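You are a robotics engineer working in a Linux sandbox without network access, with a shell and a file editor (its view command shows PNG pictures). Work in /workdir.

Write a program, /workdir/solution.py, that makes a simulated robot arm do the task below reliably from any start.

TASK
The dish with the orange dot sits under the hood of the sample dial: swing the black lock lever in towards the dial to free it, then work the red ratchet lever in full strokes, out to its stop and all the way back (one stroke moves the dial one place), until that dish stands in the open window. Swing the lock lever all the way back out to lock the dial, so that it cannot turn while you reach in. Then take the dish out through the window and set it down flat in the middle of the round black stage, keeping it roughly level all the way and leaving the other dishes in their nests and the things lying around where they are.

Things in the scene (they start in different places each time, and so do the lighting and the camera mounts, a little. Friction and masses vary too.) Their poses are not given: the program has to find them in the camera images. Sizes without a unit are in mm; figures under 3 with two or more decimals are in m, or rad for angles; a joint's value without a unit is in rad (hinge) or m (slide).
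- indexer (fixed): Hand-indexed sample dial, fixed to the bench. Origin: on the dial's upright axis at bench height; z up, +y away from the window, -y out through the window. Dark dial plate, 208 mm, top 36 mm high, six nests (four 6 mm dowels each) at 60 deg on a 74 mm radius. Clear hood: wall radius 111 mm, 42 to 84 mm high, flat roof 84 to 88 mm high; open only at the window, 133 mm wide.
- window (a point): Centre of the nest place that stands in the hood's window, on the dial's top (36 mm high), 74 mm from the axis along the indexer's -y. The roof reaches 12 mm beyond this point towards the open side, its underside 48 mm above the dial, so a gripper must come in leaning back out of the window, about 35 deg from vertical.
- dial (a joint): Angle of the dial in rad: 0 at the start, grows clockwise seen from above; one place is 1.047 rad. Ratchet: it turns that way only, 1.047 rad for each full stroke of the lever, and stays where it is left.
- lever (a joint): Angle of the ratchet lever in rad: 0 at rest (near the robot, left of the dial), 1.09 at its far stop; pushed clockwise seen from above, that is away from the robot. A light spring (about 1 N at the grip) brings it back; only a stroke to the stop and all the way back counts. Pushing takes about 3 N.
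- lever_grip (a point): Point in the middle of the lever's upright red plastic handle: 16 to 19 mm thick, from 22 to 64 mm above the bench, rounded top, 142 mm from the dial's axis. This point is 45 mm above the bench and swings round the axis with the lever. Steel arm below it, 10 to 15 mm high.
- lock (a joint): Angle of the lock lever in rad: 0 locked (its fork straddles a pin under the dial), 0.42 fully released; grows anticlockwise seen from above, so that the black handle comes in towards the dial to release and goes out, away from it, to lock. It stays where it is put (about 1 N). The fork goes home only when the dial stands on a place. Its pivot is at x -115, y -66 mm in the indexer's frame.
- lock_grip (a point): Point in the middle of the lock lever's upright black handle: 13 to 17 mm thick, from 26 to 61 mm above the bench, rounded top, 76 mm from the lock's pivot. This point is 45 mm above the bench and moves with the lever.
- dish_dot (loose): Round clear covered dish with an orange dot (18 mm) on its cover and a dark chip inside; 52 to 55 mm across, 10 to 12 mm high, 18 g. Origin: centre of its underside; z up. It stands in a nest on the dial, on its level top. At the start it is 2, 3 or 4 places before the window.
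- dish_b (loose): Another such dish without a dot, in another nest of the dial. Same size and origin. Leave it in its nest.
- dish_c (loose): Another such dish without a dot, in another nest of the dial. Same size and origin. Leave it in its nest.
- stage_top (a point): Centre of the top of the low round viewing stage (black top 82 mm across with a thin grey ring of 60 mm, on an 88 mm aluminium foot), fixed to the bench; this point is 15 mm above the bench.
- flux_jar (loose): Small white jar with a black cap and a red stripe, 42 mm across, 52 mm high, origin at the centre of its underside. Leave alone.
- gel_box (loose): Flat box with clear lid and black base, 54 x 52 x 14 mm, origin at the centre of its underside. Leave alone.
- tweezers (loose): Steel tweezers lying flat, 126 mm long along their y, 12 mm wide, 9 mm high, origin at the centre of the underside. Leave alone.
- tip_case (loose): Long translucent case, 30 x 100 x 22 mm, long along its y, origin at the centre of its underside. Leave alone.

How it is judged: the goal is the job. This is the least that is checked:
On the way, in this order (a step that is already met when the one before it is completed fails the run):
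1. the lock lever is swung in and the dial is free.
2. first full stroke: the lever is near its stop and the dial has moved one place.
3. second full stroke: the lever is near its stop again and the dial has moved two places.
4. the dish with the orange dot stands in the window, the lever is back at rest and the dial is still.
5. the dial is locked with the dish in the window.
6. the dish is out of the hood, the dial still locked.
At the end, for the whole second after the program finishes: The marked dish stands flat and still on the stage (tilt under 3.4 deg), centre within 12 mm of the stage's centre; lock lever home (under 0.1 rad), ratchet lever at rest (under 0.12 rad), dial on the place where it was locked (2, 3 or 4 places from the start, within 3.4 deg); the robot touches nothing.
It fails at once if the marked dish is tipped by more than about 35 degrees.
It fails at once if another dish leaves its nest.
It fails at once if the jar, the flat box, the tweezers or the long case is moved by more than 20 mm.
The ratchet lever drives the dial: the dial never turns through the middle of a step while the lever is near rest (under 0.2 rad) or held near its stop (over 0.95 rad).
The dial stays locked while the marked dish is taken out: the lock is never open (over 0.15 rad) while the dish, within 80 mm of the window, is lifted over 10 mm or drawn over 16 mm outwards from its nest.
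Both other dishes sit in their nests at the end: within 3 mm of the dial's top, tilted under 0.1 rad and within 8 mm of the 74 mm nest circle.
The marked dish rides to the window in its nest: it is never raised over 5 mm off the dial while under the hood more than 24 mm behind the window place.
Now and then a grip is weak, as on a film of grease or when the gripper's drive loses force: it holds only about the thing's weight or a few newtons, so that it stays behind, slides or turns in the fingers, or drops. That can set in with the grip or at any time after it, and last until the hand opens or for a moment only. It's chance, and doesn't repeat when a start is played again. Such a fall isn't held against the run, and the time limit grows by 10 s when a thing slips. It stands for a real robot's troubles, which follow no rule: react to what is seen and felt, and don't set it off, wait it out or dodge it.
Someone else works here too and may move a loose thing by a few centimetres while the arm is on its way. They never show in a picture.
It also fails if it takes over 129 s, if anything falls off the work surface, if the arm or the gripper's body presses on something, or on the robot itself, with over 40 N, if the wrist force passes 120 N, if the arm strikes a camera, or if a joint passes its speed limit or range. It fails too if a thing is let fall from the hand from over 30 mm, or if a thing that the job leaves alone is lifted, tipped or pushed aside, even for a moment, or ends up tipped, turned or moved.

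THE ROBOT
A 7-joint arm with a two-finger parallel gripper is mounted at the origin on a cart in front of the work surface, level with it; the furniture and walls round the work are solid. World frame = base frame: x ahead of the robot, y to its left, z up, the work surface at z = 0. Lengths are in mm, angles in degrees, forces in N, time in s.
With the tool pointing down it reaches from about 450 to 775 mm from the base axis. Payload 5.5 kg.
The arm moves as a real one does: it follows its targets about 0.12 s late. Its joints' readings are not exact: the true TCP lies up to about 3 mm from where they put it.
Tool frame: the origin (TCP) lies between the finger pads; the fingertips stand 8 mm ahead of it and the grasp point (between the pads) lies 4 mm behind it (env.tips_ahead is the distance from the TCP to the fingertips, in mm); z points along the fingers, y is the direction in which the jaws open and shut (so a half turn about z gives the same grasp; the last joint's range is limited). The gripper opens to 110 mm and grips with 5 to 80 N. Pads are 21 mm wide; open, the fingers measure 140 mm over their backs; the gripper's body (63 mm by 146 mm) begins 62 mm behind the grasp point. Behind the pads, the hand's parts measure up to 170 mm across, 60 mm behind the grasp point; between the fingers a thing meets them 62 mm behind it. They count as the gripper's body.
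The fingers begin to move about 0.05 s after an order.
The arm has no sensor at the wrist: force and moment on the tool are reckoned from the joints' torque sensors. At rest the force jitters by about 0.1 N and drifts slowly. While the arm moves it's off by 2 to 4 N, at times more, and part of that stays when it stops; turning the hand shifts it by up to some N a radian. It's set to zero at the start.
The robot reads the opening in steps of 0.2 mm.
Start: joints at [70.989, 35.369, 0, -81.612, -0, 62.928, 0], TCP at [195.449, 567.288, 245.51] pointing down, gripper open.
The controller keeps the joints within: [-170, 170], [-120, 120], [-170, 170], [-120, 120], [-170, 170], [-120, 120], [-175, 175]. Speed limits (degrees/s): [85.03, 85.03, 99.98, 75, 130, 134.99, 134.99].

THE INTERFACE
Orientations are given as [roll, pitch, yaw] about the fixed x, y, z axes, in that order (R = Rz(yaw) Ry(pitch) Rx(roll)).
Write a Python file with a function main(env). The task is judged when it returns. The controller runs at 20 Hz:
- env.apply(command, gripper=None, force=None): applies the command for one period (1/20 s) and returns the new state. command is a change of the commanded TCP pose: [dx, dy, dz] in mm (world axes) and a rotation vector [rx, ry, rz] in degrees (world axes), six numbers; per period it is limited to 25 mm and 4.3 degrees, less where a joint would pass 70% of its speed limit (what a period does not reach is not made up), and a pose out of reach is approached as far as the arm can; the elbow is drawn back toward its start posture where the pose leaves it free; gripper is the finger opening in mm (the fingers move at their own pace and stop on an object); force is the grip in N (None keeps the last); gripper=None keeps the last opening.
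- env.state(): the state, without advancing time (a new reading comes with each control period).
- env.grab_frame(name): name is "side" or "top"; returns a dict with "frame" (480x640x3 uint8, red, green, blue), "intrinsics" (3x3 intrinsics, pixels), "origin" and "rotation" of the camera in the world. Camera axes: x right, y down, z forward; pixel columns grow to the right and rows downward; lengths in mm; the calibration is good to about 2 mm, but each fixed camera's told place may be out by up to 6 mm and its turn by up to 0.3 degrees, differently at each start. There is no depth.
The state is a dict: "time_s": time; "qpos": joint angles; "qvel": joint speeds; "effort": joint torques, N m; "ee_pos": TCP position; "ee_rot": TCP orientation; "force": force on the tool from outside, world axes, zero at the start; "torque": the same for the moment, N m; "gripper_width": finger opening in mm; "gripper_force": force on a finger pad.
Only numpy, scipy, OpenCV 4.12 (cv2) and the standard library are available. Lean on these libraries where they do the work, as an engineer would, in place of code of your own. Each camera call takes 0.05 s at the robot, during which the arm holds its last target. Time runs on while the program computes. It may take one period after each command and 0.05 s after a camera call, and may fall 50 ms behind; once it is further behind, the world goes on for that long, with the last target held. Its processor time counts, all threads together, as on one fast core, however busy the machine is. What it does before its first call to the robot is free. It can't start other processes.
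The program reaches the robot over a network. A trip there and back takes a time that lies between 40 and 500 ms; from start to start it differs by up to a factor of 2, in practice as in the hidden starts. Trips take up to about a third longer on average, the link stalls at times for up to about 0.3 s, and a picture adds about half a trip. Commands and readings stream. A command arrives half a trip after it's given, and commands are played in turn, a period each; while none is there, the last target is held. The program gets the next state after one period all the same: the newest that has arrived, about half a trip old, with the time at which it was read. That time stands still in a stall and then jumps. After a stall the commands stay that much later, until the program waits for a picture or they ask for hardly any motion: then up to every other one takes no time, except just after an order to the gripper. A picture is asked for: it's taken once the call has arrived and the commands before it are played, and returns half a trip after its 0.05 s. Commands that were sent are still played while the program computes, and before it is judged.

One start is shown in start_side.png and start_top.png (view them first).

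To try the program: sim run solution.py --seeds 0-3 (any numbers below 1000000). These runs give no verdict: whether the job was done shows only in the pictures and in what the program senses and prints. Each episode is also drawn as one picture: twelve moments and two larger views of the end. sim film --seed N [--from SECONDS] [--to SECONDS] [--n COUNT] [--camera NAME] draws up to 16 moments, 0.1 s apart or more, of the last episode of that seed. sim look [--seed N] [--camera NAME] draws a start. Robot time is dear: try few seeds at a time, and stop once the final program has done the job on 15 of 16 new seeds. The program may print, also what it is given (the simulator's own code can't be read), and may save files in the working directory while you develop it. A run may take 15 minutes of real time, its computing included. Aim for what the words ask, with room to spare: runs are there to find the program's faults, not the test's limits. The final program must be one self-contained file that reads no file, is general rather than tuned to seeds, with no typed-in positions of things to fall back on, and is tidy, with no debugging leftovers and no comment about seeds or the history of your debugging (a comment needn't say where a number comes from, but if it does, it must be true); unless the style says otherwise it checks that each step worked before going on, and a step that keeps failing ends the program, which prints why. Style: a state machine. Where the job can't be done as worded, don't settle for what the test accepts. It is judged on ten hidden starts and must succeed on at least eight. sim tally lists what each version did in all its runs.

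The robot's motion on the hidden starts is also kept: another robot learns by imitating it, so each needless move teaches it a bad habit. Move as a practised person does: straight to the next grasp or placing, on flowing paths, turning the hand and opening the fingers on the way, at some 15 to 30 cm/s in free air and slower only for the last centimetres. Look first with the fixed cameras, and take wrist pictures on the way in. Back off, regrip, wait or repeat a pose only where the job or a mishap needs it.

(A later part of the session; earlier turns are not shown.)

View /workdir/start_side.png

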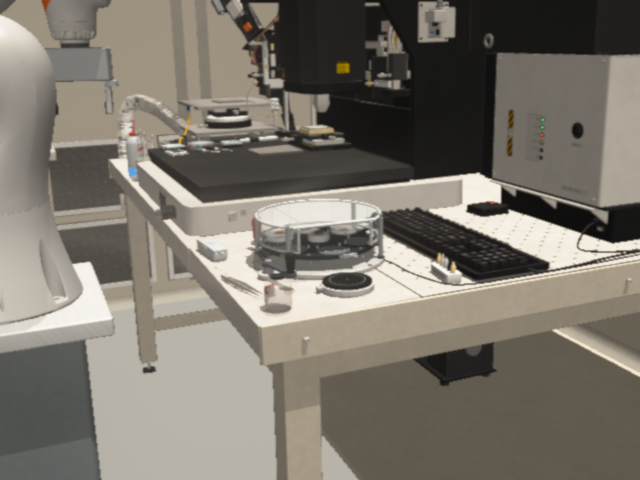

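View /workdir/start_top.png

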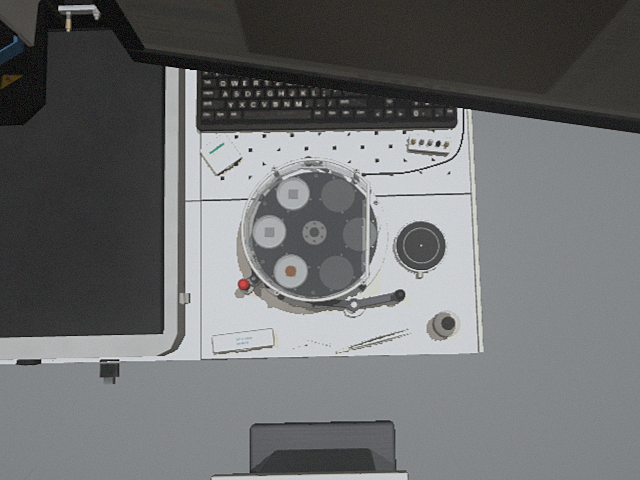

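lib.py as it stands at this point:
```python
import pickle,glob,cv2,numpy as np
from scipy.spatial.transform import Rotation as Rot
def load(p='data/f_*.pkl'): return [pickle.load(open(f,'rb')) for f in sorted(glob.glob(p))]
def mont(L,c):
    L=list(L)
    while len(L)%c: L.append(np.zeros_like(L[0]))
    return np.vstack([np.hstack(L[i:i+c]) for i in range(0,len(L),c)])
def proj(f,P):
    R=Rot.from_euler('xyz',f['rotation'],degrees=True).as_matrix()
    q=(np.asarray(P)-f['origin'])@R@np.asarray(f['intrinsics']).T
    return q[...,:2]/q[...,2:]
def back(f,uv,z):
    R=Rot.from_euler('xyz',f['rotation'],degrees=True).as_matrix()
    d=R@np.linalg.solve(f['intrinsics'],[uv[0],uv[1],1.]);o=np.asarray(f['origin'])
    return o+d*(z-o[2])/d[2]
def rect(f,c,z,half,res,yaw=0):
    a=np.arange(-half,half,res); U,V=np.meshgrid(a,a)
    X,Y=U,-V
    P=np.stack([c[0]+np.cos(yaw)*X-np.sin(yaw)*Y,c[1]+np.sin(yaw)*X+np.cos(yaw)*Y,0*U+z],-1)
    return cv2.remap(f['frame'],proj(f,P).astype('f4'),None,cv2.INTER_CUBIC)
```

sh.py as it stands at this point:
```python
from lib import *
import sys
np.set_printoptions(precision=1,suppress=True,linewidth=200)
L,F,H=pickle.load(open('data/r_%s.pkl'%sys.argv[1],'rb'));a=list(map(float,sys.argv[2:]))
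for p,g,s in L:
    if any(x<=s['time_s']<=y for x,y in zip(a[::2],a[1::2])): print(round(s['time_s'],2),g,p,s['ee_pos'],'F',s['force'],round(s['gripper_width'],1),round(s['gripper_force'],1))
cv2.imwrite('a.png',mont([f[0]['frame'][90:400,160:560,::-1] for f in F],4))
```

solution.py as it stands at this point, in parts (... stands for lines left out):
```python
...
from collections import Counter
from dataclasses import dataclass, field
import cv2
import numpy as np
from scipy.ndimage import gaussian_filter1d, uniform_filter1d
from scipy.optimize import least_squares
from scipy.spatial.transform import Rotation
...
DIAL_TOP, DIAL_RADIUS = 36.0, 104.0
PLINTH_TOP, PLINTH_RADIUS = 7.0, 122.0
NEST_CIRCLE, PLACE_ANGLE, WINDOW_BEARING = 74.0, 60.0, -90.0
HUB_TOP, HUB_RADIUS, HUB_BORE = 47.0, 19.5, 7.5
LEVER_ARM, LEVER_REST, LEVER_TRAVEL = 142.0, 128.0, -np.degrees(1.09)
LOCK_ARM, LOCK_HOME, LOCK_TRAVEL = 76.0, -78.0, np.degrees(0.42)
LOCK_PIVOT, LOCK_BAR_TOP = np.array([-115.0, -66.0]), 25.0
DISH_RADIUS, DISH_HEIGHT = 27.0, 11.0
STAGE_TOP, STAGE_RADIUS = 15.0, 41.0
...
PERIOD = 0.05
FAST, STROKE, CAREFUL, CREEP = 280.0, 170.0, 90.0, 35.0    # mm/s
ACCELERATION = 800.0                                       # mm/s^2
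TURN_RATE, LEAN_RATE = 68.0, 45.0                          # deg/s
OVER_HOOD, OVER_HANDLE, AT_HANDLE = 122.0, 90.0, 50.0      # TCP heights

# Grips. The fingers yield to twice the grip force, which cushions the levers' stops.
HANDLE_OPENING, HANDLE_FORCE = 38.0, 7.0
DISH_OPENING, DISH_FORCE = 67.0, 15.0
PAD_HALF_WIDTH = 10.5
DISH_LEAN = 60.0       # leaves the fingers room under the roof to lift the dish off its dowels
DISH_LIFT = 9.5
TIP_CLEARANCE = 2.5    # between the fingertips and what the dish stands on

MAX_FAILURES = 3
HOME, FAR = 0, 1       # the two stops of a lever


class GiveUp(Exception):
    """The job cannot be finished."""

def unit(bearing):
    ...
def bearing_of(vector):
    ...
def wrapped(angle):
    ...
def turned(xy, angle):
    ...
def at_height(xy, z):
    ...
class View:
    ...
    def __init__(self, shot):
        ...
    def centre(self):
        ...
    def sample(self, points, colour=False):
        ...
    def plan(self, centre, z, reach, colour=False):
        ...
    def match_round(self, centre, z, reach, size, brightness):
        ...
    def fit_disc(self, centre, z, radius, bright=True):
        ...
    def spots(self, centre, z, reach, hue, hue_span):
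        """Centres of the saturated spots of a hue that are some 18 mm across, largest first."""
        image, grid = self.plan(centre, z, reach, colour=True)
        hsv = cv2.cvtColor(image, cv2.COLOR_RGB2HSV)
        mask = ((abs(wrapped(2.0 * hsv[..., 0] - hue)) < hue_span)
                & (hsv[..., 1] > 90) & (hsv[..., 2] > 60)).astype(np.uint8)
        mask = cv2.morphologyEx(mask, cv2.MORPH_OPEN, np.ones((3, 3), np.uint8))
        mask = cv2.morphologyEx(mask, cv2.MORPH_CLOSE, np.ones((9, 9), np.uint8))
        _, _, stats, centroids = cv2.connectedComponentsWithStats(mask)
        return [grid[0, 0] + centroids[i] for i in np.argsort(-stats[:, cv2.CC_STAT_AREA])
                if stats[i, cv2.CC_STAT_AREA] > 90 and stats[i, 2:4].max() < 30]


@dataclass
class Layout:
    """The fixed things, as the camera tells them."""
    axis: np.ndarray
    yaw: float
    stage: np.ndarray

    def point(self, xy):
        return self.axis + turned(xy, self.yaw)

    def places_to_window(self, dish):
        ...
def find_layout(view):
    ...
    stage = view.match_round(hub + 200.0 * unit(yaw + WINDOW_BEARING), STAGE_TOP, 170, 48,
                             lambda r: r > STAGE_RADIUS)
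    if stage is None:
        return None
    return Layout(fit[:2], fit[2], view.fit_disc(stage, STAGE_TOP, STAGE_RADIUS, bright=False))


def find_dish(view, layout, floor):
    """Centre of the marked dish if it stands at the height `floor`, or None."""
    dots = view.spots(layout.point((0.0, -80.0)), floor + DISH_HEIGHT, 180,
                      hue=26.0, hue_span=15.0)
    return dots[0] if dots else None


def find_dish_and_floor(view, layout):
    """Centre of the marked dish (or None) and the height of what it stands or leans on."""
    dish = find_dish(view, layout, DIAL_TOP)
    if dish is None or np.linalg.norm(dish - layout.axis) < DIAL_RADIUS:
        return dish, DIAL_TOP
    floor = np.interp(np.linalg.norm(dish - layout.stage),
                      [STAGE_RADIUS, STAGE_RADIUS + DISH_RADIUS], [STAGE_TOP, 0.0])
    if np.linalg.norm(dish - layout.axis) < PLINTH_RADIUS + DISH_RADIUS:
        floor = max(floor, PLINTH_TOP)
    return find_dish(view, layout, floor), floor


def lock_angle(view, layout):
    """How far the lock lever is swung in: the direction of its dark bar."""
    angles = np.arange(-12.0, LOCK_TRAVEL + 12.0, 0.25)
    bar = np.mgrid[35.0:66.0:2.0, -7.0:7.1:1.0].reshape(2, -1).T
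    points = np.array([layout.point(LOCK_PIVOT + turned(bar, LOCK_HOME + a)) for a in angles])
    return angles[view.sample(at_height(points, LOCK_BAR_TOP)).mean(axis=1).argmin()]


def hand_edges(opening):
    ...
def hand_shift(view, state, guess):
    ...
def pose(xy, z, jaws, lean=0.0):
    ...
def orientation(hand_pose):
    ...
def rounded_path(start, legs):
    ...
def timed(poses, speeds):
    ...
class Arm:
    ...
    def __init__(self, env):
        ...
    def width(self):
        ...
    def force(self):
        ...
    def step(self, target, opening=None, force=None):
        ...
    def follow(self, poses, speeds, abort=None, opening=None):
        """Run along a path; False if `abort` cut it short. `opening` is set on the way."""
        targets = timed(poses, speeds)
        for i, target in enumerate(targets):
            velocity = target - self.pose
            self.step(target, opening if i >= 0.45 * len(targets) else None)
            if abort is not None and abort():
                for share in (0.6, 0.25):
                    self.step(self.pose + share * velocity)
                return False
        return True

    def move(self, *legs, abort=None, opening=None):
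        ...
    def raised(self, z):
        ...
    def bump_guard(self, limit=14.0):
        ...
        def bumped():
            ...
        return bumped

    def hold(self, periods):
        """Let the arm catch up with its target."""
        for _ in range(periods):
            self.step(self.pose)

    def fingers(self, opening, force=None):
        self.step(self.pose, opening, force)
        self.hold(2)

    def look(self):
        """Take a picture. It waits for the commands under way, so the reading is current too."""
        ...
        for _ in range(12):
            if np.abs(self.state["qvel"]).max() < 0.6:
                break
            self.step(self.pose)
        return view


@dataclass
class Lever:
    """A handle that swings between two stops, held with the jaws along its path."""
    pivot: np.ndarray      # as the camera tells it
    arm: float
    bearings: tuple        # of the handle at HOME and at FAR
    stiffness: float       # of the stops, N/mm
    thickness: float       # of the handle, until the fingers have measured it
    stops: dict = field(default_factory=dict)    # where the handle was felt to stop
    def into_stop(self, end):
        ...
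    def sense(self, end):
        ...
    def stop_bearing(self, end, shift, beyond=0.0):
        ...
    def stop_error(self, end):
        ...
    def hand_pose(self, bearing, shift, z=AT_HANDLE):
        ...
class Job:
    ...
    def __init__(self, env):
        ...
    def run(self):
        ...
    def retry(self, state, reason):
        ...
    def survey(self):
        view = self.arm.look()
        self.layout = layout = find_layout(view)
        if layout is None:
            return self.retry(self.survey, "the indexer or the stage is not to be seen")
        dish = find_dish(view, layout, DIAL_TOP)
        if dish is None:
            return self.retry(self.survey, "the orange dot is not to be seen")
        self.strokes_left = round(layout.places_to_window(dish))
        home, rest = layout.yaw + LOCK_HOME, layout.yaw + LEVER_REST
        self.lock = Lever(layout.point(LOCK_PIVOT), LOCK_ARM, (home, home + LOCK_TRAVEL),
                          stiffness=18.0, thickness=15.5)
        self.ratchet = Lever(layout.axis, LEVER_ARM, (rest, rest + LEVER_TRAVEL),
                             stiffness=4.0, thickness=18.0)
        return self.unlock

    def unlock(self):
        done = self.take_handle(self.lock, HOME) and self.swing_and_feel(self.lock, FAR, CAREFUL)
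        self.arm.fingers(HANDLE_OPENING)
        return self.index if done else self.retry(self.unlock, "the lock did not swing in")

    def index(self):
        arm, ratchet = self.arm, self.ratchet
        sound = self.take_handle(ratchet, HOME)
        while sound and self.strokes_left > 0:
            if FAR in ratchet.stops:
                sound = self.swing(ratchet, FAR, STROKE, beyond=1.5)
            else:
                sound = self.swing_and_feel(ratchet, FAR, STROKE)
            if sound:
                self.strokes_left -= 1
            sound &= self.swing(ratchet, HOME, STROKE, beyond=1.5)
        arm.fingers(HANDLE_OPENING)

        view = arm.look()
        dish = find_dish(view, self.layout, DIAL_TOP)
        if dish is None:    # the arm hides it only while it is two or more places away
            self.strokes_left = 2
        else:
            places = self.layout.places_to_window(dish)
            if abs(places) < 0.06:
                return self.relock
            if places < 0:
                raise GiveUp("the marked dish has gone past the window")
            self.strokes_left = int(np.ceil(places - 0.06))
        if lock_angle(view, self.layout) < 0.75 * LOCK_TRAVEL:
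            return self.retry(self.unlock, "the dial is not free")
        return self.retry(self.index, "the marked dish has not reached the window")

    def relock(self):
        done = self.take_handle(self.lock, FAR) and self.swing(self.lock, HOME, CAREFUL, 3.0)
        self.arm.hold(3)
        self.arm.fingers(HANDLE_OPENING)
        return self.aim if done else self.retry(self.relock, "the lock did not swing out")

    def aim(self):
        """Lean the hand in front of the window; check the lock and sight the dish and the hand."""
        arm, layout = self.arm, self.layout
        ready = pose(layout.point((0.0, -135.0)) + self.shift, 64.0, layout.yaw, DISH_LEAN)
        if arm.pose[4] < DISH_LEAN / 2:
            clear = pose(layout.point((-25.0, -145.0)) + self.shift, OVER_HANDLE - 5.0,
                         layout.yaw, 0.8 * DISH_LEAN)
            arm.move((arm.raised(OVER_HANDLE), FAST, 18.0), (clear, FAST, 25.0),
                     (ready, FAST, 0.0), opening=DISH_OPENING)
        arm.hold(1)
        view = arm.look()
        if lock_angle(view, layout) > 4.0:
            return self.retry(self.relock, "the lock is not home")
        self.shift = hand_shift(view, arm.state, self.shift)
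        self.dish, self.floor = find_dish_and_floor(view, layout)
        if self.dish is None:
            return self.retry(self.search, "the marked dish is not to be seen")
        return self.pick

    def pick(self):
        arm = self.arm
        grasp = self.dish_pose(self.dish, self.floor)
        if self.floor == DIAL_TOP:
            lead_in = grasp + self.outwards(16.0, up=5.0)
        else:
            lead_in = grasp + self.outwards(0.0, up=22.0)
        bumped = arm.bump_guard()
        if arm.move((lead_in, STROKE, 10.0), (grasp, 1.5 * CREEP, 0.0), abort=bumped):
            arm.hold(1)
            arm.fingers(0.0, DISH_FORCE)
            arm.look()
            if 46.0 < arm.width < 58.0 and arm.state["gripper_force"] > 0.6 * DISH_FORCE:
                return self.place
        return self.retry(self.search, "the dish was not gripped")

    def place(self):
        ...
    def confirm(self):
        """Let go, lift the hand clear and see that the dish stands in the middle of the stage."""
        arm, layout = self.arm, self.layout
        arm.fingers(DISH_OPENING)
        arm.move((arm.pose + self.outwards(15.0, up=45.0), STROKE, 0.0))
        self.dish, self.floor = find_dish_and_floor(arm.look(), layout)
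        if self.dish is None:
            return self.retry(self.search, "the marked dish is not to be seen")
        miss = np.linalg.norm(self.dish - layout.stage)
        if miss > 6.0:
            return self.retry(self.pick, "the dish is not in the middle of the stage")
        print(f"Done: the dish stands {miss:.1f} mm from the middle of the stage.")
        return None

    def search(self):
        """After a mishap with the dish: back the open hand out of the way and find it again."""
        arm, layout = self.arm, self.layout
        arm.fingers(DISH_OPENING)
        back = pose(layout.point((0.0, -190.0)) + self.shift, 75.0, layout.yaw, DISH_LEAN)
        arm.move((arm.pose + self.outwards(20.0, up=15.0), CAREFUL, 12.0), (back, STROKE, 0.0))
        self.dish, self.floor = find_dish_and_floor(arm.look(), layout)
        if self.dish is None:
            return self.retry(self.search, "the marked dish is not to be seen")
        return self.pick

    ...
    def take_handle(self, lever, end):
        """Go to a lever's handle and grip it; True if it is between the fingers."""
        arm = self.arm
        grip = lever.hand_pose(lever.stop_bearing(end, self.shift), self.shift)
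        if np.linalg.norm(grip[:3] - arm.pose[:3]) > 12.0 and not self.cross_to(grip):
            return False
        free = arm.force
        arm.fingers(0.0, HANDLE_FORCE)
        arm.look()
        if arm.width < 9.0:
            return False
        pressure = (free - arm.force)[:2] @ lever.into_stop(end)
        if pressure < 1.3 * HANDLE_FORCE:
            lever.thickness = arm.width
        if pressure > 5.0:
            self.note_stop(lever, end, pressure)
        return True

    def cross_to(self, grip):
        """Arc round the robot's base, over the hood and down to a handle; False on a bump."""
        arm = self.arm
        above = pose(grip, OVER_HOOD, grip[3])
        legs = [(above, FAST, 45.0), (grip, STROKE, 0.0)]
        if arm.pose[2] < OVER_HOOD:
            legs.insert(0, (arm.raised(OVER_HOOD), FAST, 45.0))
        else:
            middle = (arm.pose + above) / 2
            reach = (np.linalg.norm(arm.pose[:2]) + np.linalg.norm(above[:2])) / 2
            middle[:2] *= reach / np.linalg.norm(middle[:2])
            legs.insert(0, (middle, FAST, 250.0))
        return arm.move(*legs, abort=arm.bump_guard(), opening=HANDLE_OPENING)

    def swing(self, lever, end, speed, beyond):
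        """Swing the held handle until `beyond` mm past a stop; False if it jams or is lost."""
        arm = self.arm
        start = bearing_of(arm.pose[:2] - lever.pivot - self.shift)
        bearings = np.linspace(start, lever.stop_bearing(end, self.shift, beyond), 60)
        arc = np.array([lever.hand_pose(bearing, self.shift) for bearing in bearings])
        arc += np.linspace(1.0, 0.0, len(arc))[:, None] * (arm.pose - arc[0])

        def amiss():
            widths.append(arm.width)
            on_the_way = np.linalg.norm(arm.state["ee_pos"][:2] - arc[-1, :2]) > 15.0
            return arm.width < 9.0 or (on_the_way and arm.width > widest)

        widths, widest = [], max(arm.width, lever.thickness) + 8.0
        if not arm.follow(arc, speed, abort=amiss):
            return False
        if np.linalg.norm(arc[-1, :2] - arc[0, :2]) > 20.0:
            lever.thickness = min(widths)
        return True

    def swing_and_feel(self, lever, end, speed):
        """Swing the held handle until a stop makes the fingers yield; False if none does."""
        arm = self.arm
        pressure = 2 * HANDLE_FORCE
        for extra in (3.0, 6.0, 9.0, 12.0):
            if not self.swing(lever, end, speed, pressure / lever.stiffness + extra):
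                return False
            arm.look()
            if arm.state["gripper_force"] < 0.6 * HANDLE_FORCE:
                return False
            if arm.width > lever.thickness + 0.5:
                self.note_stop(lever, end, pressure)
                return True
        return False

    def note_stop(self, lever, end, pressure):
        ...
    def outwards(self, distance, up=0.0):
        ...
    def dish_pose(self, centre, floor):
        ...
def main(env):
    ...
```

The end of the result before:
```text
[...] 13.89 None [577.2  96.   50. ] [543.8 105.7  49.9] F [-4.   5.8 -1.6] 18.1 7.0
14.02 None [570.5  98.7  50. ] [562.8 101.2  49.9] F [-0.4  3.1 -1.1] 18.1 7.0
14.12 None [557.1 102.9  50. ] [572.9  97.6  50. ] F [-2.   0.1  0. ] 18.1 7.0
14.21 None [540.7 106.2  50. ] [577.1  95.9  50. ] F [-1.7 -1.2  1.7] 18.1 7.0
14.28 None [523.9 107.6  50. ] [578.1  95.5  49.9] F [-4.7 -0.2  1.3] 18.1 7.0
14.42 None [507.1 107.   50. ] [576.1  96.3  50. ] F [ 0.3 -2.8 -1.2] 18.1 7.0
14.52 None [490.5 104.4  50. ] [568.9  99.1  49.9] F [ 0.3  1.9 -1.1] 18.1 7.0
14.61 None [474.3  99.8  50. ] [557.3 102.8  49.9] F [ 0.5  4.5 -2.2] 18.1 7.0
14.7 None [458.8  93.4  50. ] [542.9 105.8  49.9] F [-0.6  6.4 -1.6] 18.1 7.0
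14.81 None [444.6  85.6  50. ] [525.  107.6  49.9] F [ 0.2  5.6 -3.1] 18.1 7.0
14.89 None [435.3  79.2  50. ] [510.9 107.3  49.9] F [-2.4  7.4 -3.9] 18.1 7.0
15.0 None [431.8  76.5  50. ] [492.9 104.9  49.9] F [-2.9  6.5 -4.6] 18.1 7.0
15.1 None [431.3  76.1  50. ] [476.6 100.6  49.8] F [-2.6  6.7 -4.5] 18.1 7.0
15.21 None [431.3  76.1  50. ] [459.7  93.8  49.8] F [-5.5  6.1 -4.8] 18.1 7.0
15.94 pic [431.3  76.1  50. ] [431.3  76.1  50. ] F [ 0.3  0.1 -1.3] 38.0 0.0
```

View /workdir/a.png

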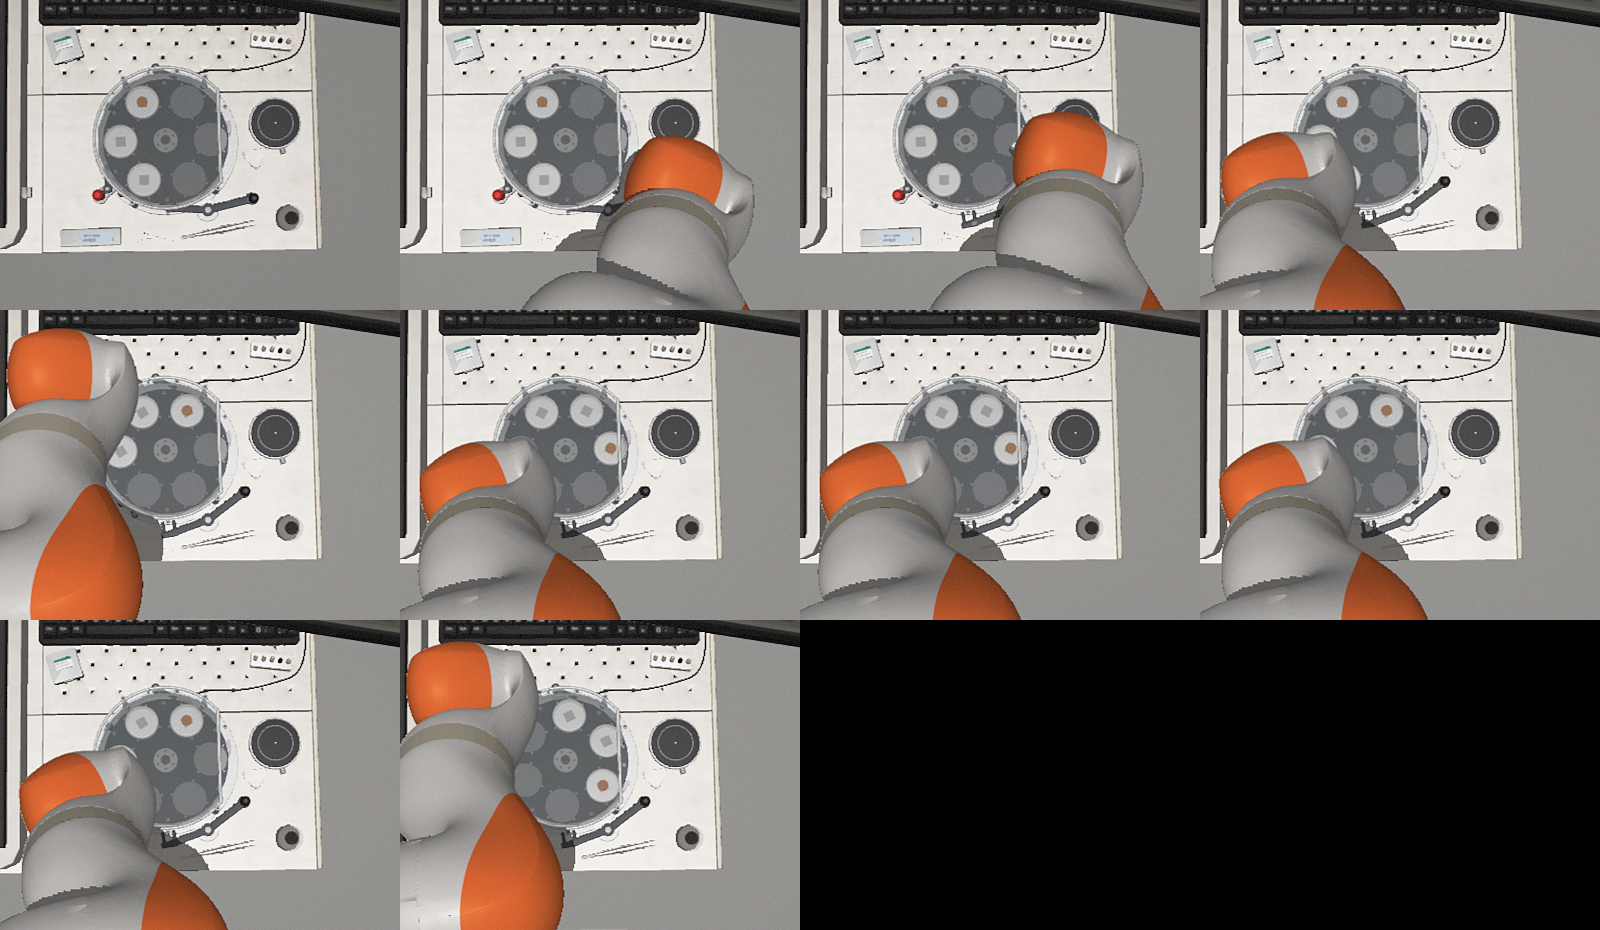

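```bash
cd /workdir; python3 - <<'E'
s=open('solution.py').read()
def rep(a,b):
    global s
    assert s.count(a)==1,a
    s=s.replace(a,b)
def between(a,b,new):
    global s
    i=s.index(a);j=s.index(b,i);s=s[:i]+new+s[j:]
rep('of a hue that are some 18 mm across, largest first."""','of a hue that are some 18 mm across."""')
between("        _, _, stats, centroids","\n\n@dataclass\nclass Layout",'''        _, _, stats, centroids = cv2.connectedComponentsWithStats(mask)
        corner, size, area = stats[:, :2], stats[:, 2:4], stats[:, 4]
        whole = (corner.min(axis=1) > 0) & ((corner + size).max(axis=1) < len(mask))
        return grid[0, 0] + centroids[whole & (area > 90) & (size.max(axis=1) < 30)]
''')
between("def find_dish(view","def lock_angle",'''def find_dots(view, layout, floor):
    """Orange dots round the dial and the stage, if their dish stands at the height `floor`."""
    return view.spots(layout.point((0.0, -80.0)), floor + DISH_HEIGHT, 190,
                      hue=26.0, hue_span=15.0)


def find_nested_dish(view, layout):
    """Centre of the marked dish on the dial's circle of nests, or None."""
    dots = [dot for dot in find_dots(view, layout, DIAL_TOP)
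            if abs(np.linalg.norm(dot - layout.axis) - NEST_CIRCLE) < 8.0]
    return dots[0] if len(dots) == 1 else None


def find_dish_and_floor(view, layout):
    """Centre of the marked dish between window and stage (or None), and the height it rests at."""
    midway = (layout.point((0.0, -NEST_CIRCLE)) + layout.stage) / 2

    def dish_on(floor):
        near = [dot for dot in find_dots(view, layout, floor) if np.linalg.norm(dot - midway) < 125]
        return min(near, key=lambda dot: np.linalg.norm(dot - midway), default=None)

    dish = dish_on(DIAL_TOP)
    if dish is None or np.linalg.norm(dish - layout.axis) < DIAL_RADIUS:
        return dish, DIAL_TOP
    floor = np.interp(np.linalg.norm(dish - layout.stage),
                      [STAGE_RADIUS, STAGE_RADIUS + DISH_RADIUS], [STAGE_TOP, 0.0])
    if np.linalg.norm(dish - layout.axis) < PLINTH_RADIUS + DISH_RADIUS:
        floor = max(floor, PLINTH_TOP)
    return dish_on(floor), floor


''')
s=s.replace("find_dish(view, layout, DIAL_TOP)","find_nested_dish(view, layout)").replace("find_dish(view, self.layout, DIAL_TOP)","find_nested_dish(view, self.layout)")
rep("            self.strokes_left = 2\n","            self.strokes_left = min(self.strokes_left, 2)\n")
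rep("HANDLE_OPENING, HANDLE_FORCE = 38.0, 7.0","HANDLE_OPENING, HANDLE_FORCE = 32.0, 7.0\nFIRST_OPENING = 40.0   # allows for the camera's error until a stop has been felt")
rep("MAX_FAILURES = 3","MAX_FAILURES = 4")
between("    def fingers(self","    def look",'''    def grip(self, force, narrowest, widest):
        """Close the fingers; True if they firmly hold something of the expected width."""
        for regrip in (False, True):
            if regrip:
                print("         the grip is weak; gripping again")
                self.release(self.width + 12.0)
                self.hold(2)
            self.step(self.pose, 0.0, force)
            self.hold(2)
            self.look()
            if not narrowest < self.width < widest:
                return False
            if self.holds(force):
                return True
        return False

    def holds(self, force):
        return self.state["gripper_force"] > 0.6 * force

    def release(self, opening):
        self.step(self.pose, opening)
        self.hold(2)

''')
s=s.replace("self.arm.fingers(HANDLE_OPENING)","self.release_handle()").replace("arm.fingers(HANDLE_OPENING)","self.release_handle()").replace("arm.fingers(DISH_OPENING)","arm.release(DISH_OPENING)")
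between("            arm.fingers(0.0, DISH_FORCE)","                return self.place","            if arm.grip(DISH_FORCE, 46.0, 58.0):\n")
between("        arm.fingers(0.0, HANDLE_FORCE)","            return False\n        pressure","        if not arm.grip(HANDLE_FORCE, 9.0, FIRST_OPENING + 10.0):\n")
rep('if arm.state["gripper_force"] < 0.6 * HANDLE_FORCE:','if not arm.holds(HANDLE_FORCE):')
between("    def cross_to","    def swing(",'''    def release_handle(self):
        self.arm.release(np.clip(self.arm.width + 8.0, HANDLE_OPENING, DISH_OPENING))

    def cross_to(self, grip):
        """Pass over the hood and come down beside it to a handle; False on a bump."""
        arm = self.arm
        above = self.over_hood(grip)
        if arm.pose[2] < OVER_HOOD + 10.0:
            first = (self.over_hood(arm.pose), FAST, 45.0)
        else:    # from the start posture, in an arc round the robot's base
            middle = (arm.pose + above) / 2
            reach = (np.linalg.norm(arm.pose[:2]) + np.linalg.norm(above[:2])) / 2
            middle[:2] *= reach / np.linalg.norm(middle[:2])
            first = (middle, FAST, 250.0)
        return arm.move(first, (above, FAST, 45.0), (grip, STROKE, 0.0), abort=arm.bump_guard(),
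                        opening=HANDLE_OPENING if self.lock.stops else FIRST_OPENING)

    def over_hood(self, low):
        """The pose above one beside the hood, edged away from the hood if that is close."""
        away = low[:2] - self.layout.axis - self.shift
        margin = np.clip(160.0 - np.linalg.norm(away), 0.0, 9.0)
        return pose(low[:2] + margin * unit(bearing_of(away)), OVER_HOOD, *low[3:])

''')
rep('''        if not arm.follow(arc, speed, abort=amiss):
''','''        if not arm.follow(arc, speed, abort=amiss):
            arm.look()
''')
rep('''        for extra in (3.0, 6.0, 9.0, 12.0):
''','''        for extra in (2.3, 5.5, 9.0, 13.0):
''')
between("        back = pose(layout.point((0.0, -190","        self.dish, self.floor = find",'''        back = arm.raised(OVER_HANDLE - 15.0) + self.outwards(45.0)
        arm.move((arm.pose + self.outwards(12.0, up=12.0), CAREFUL, 10.0), (back, STROKE, 0.0))
''')
open('solution.py','w').write(s)
E
cat > t2.py <<'E'
from lib import *
import solution as S
for L,F,H in load('data/r_*.pkl'):
    lay=S.find_layout(S.View(F[0][0]));o=[]
    for f,s in F:
        d=S.find_nested_dish(S.View(f),lay);o.append(None if d is None else round(float(lay.places_to_window(d)),3))
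    print(o)
E
python3 t2.py; cat solution.py dbg_tail.py > dbg.py; sim run dbg.py --seeds 1,3,6,7
```

```text
[1.998, 1.998, 1.998, 1.998, 0.995, 0.014, None, 0.014, 0.031, 0.03, 0.045, None]
[1.999, 1.999, 1.999, 1.999, 1.999, 1.008, 0.992, 0.012, None, 0.012, 0.02, None]
[2.995, 2.995, 2.994, 2.994, None, 1.993, 0.014, None, 0.014, 0.014, 0.031, 0.03, 0.046, 0.048, 0.062]
[1.999, 1.998, 1.999, 1.999, 0.998, 0.01, 0.01, 1.011, 1.011, -0.602]
[3.001, 3.0, 3.0, None, 1.994, 0.007, None, 0.007, 0.025, None]
seed 1: ran (26.98 s, 0.07 s of it while the program computed)
  peaks (forces smoothed over 0.04 s; joint_speed as a share of its limit): {'wrist_N': 17.75, 'joint_speed': 0.5}
  printed:
      0.0 s  SURVEY
       places 1.999
      0.3 s  UNLOCK
       stop lock 0 err -3.2 w 18.1 d 15.5 p 12.9 [2.9 0.7]
       stop lock 1 err -1.5 w 26.9 d 16.2 p 14.0 [ 3.6 -5.6]
      5.9 s  INDEX
       stop ratchet 1 err 8.4 w 21.3 d 18.1 p 14.0 [ 5.  -8.1]
       places 0.012
     15.5 s  RELOCK
     19.1 s  AIM
       lock -2.25
       hand [ 5.  -8.1] [ 6.3 -8.4]
     21.5 s  PICK
     22.9 s  PLACE
     24.4 s  CONFIRM
    Done: the dish stands 1.0 mm from the middle of the stage.
       id 368274
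seed 3: ran (29.98 s, 0.06 s of it while the program computed)
  peaks (forces smoothed over 0.04 s; joint_speed as a share of its limit): {'wrist_N': 18.0, 'joint_speed': 0.59}
  printed:
      0.0 s  SURVEY
       places 1.999
      0.4 s  UNLOCK
       stop lock 0 err -1.7 w 16.2 d 15.5 p 9.3 [1.5 0.4]
       stop lock 1 err 3.0 w 22.0 d 16.2 p 14.0 [1.3 2.7]
      7.3 s  INDEX
       stop ratchet 0 err -4.7 w 18.1 d 18.1 p 5.5 [1.  4.5]
       stop ratchet 1 err 0.1 w 24.9 d 18.1 p 14.0 [1.5 3.8]
       places 0.010
     17.6 s  RELOCK
     21.4 s  AIM
       lock -0.5
       hand [1.5 3.8] [0.8 3.3]
     24.0 s  PICK
     25.6 s  PLACE
     27.1 s  CONFIRM
    Done: the dish stands 0.2 mm from the middle of the stage.
       id 369797
seed 6: ran (28.99 s, 0.09 s of it while the program computed)
  peaks (forces smoothed over 0.04 s; joint_speed as a share of its limit): {'wrist_N': 18.06, 'joint_speed': 0.53}
  printed:
      0.0 s  SURVEY
       places 2.999
      0.3 s  UNLOCK
       stop lock 1 err 0.5 w 17.9 d 16.2 p 14.0 [0.4 0.2]
      6.1 s  INDEX
       stop ratchet 1 err 0.8 w 19.6 d 18.1 p 14.0 [ 0.7 -0.2]
       places 0.010
     17.6 s  RELOCK
     21.1 s  AIM
       lock -1.5
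       hand [ 0.7 -0.2] [0.9 0. ]
     23.5 s  PICK
     24.8 s  PLACE
     26.4 s  CONFIRM
    Done: the dish stands 1.6 mm from the middle of the stage.
       id 352664
seed 7: ran (30.5 s, 0.12 s of it while the program computed)
  peaks (forces smoothed over 0.04 s; joint_speed as a share of its limit): {'wrist_N': 17.93, 'joint_speed': 0.49}
  printed:
      0.0 s  SURVEY
       places 2.998
      0.3 s  UNLOCK
       stop lock 1 err -1.9 w 22.3 d 16.2 p 14.0 [-1.4 -1.2]
      6.1 s  INDEX
       stop ratchet 1 err 0.5 w 24.2 d 18.1 p 14.0 [-0.4 -2.3]
       places 0.009
     18.7 s  RELOCK
     22.3 s  AIM
       lock -0.25
       hand [-0.4 -2.3] [ 0.1 -1.8]
     24.8 s  PICK
     26.2 s  PLACE
     27.8 s  CONFIRM
    Done: the dish stands 1.5 mm from the middle of the stage.
       id 369594
seed 1 drawn, picture: /workdir/pics/film_19_1.png
seed 3 drawn, picture: /workdir/pics/film_19_3.png
seed 6 drawn, picture: /workdir/pics/film_19_6.png
seed 7 drawn, picture: /workdir/pics/film_19_7.png
4 run
```

```bash
cd /workdir; cat > t3.py <<'E'
from lib import *
import solution as S,sys
np.set_printoptions(precision=1,suppress=True,linewidth=200)
out=[]
for fn in sorted(glob.glob('data/r_*.pkl')):
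    L,F,H=pickle.load(open(fn,'rb'))
    if not H: continue
    lay=S.find_layout(S.View(F[0][0]));i,s,g,r=H[0]
    a=S.find_dish_and_floor(S.View(F[i][0]),lay)[0];b=S.find_dish_and_floor(S.View(F[i+1][0]),lay)[0];c=S.find_dish_and_floor(S.View(F[-1][0]),lay)[0]
    q=np.array([l[2]['qpos'] for l in L])
    print(fn[7:13],'hand-touch',r-g,'push',b-a,'miss',c-lay.stage,'dF grip',F[i+1][1]['force']-F[i][1]['force'],'qmax',abs(q).max(0).round(), 'drift',L[-1][0]-L[-1][2]['ee_pos'])
    out.append(cv2.absdiff(F[0][0]['frame'],F[-1][0]['frame'])[100:380,170:530])
cv2.imwrite('a.png',mont(out,4))
E
python3 t3.py; python3 sh.py 352664 24.8 27.2; sim film --seed 6 --from 21 --to 29 --n 12 --camera side
```

View /workdir/pics/film_19_6.png

View /workdir/a.png

```text
352664 hand-touch [0.2 0.2] push [0.6 0.2] miss [1.5 0.3] dF grip [ 0.2 -1.3  0.5] qmax [ 71.  81.  22. 114.  29.  91. 142.] drift [-0.  -0.   0.1]
354546 hand-touch [ 1.2 -0.2] push [1.3 0.1] miss [1.5 0.2] dF grip [-1.4  0.2  0.8] qmax [ 71.  80.  22. 112.  29.  92. 142.] drift [-0.   0.   0.1]
368274 hand-touch [ 1.2 -0.2] push [0.8 0. ] miss [0.8 0.6] dF grip [ 0.3 -1.2  1.1] qmax [ 71.  79.  21. 114.  29.  90. 142.] drift [-0.  -0.   0.1]
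368498 hand-touch [ 1.5 -1.8] push [1.3 0. ] miss [-14.2 115.7] dF grip [-0.2 -0.3  3.1] qmax [ 71.  77.  23. 111.  30.  90. 140.] drift [ 0.   0.1 -0.1]
369594 hand-touch [0.5 0.5] push [ 0.7 -0. ] miss [1.4 0.3] dF grip [ 0.1 -0.8 -0.2] qmax [ 71.  79.  21. 116.  28.  92. 143.] drift [-0.  -0.   0.2]
369797 hand-touch [-0.8 -0.5] push [-0.1  0.2] miss [0.2 0.1] dF grip [ 0.6 -1.   0.3] qmax [ 71.  82.  21. 116.  28.  94. 147.] drift [-0.   0.   0.1]
370465 hand-touch [ 2.3 -1.3] push [1.4 0. ] miss [1.1 0.7] dF grip [ 0.  -0.   1.6] qmax [ 71.  78.  23. 114.  31.  85. 138.] drift [-0.  0.  0.]
24.82 pic [ 540.7 -104.    51.6] [ 540.6 -104.1   51.6] F [-2.8 -2.4  5.8] 49.9 15.0
24.87 None [ 540.7 -104.    51.9] [ 540.6 -104.1   51.6] F [-2.  -1.9  4.5] 50.1 5.3
24.93 None [ 540.7 -104.    52.8] [ 540.7 -104.    51.6] F [-1.7 -2.   4.6] 50.3 3.5
24.97 None [ 540.7 -104.    54.3] [ 540.7 -104.    51.6] F [-1.9 -2.   4.6] 50.3 3.4
25.03 None [ 540.7 -104.    56.1] [ 540.7 -104.    51.6] F [-2.1 -1.8  4.6] 50.3 3.4
25.07 None [ 540.7 -104.2   58. ] [ 540.7 -104.    51.6] F [-2.  -1.7  4.8] 50.3 3.4
25.12 None [ 540.6 -105.    59.6] [ 540.6 -104.    51.7] F [-2.  -1.7  4.4] 50.3 3.4
25.18 None [ 540.6 -107.1   60.8] [ 540.6 -104.    51.9] F [-2.1 -1.2  4.3] 50.3 3.4
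25.23 None [ 540.5 -111.    61.3] [ 540.6 -104.    52.4] F [-2.4 -1.2  4.8] 50.3 3.4
25.27 None [ 540.5 -117.    61.5] [ 540.6 -104.    53.5] F [-2.7 -0.5  5. ] 50.1 3.4
25.31 None [ 540.3 -124.4   61.7] [ 540.6 -104.    54.4] F [-2.5 -0.2  5. ] 49.6 15.0
25.38 None [ 540.2 -132.7   61.9] [ 540.6 -104.2   56.6] F [-1.5  0.5  4.6] 49.6 15.0
25.43 None [ 540.1 -141.2   62.1] [ 540.6 -104.9   58.5] F [-1.6  1.6  4.4] 49.6 15.0
25.48 None [ 540.  -149.7   62.4] [ 540.6 -106.1   59.6] F [-1.5  0.9  4.8] 49.6 15.0
25.53 None [ 539.9 -158.2   62.5] [ 540.6 -109.5   60.7] F [-0.6  2.4  3.5] 49.6 15.0
25.58 None [ 540.4 -166.5   62.1] [ 540.5 -114.3   61.2] F [-1.2  2.7  4.9] 49.6 15.0
25.62 None [ 541.8 -174.3   60.6] [ 540.5 -119.5   61.5] F [-1.6  1.8  3.9] 49.6 15.0
25.68 None [ 544.4 -181.5   57.8] [ 540.4 -126.8   61.7] F [-2.   1.1  4.8] 49.6 15.0
25.71 None [ 547.7 -188.2   54. ] [ 540.3 -132.    61.9] F [-3.   0.7  4.7] 49.6 15.0
25.78 None [ 551.3 -194.4   50.1] [ 540.2 -144.4   62.2] F [-1.8  0.8  4.3] 49.6 15.0
25.82 None [ 554.3 -199.5   46.3] [ 540.2 -151.5   62.3] F [-1.4  0.   5.2] 49.6 15.0
25.88 None [ 556.5 -203.2   42.5] [ 540.5 -159.8   62.1] F [-3.2  0.4  5.3] 49.6 15.0
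25.91 None [ 557.7 -205.2   38.9] [ 541.  -165.3   61.6] F [-3.1 -0.8  5.5] 49.6 15.0
25.98 None [ 558.1 -205.9   35.9] [ 543.6 -176.8   58.8] F [-3.6 -0.7  5.6] 49.6 15.0
26.01 None [ 558.2 -206.1   33.7] [ 544.9 -180.4   57.4] F [-3.  -0.7  4.4] 49.6 15.0
26.01 None [ 558.2 -206.1   32. ] [ 544.9 -180.4   57.4] F [-3.  -0.7  4.4] 49.6 15.0
26.13 None [ 558.2 -206.1   30.9] [ 552.4 -195.8   48.6] F [-1.5 -1.3  3.7] 49.6 15.0
26.18 None [ 558.2 -206.1   30.3] [ 554.8 -200.1   44.9] F [-0.7 -0.6  4.7] 49.6 15.0
26.23 None [ 558.2 -206.1   30.3] [ 556.2 -202.5   42.2] F [-1.1 -0.6  3.7] 49.6 15.0
26.28 None [ 558.2 -206.1   30.3] [ 557.2 -204.3   39.7] F [-1.9 -1.3  5.2] 49.6 15.0
26.32 None [ 558.2 -206.1   30.3] [ 557.6 -205.    38. ] F [-2.6 -1.2  5.8] 49.6 15.0
26.38 None [ 558.2 -206.1   30.3] [ 557.9 -205.6   35.8] F [-1.8 -1.2  5.4] 49.6 15.0
26.43 67.0 [ 558.2 -206.1   30.3] [ 558.1 -205.9   33.8] F [-1.5 -0.5  4.6] 49.6 15.0
26.48 None [ 558.2 -206.1   30.3] [ 558.2 -205.9   32.3] F [-1.3 -1.6 16.8] 49.6 15.0
26.52 None [ 558.2 -206.1   30.3] [ 558.3 -205.9   31.7] F [-0.9 -0.8 16.2] 49.6 15.0
26.57 None [ 558.2 -206.2   30.6] [ 558.3 -206.    31.3] F [-1.1  0.1 13.9] 49.9 15.0
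26.62 None [ 558.2 -206.6   31.9] [ 558.3 -206.    31. ] F [-1.4 -1.1 18.3] 49.9 15.0
26.65 None [ 558.2 -207.6   34.8] [ 558.3 -206.    31. ] F [-1.7 -1.1 18.4] 49.9 15.0
26.72 None [ 558.2 -209.1   39.5] [ 558.3 -206.    31. ] F [-1.6 -1.2 18.9] 49.9 15.0
26.78 None [ 558.1 -211.3   45.9] [ 558.3 -206.1   30.4] F [-2.4  0.2  5.2] 60.7 0.0
26.82 None [ 558.1 -213.8   53.4] [ 558.2 -206.1   30.3] F [-2.2  0.2  5.3] 64.4 0.0
26.88 None [ 558.1 -216.3   60.8] [ 558.2 -206.1   30.3] F [-2.2  0.2  5.4] 66.3 0.0
26.93 None [ 558.  -218.3   67. ] [ 558.2 -206.1   30.5] F [-2.6  0.2  5.1] 66.8 0.0
26.98 None [ 558.  -219.8   71.4] [ 558.2 -206.3   31.2] F [-1.9  0.1  3.8] 66.8 0.0
27.03 None [ 558.  -220.6   73.9] [ 558.1 -207.    33.4] F [-2.8 -1.1  3.8] 67.0 0.0
27.07 None [ 558. -221.   75.] [ 558.1 -207.9   36.1] F [-2.7 -0.4  2.7] 67.0 0.0
27.13 None [ 558.  -221.1   75.3] [ 558.1 -209.8   41.9] F [-1.9 -0.2  2.7] 67.0 0.0
picture: /workdir/pics/part_0_6.png
```

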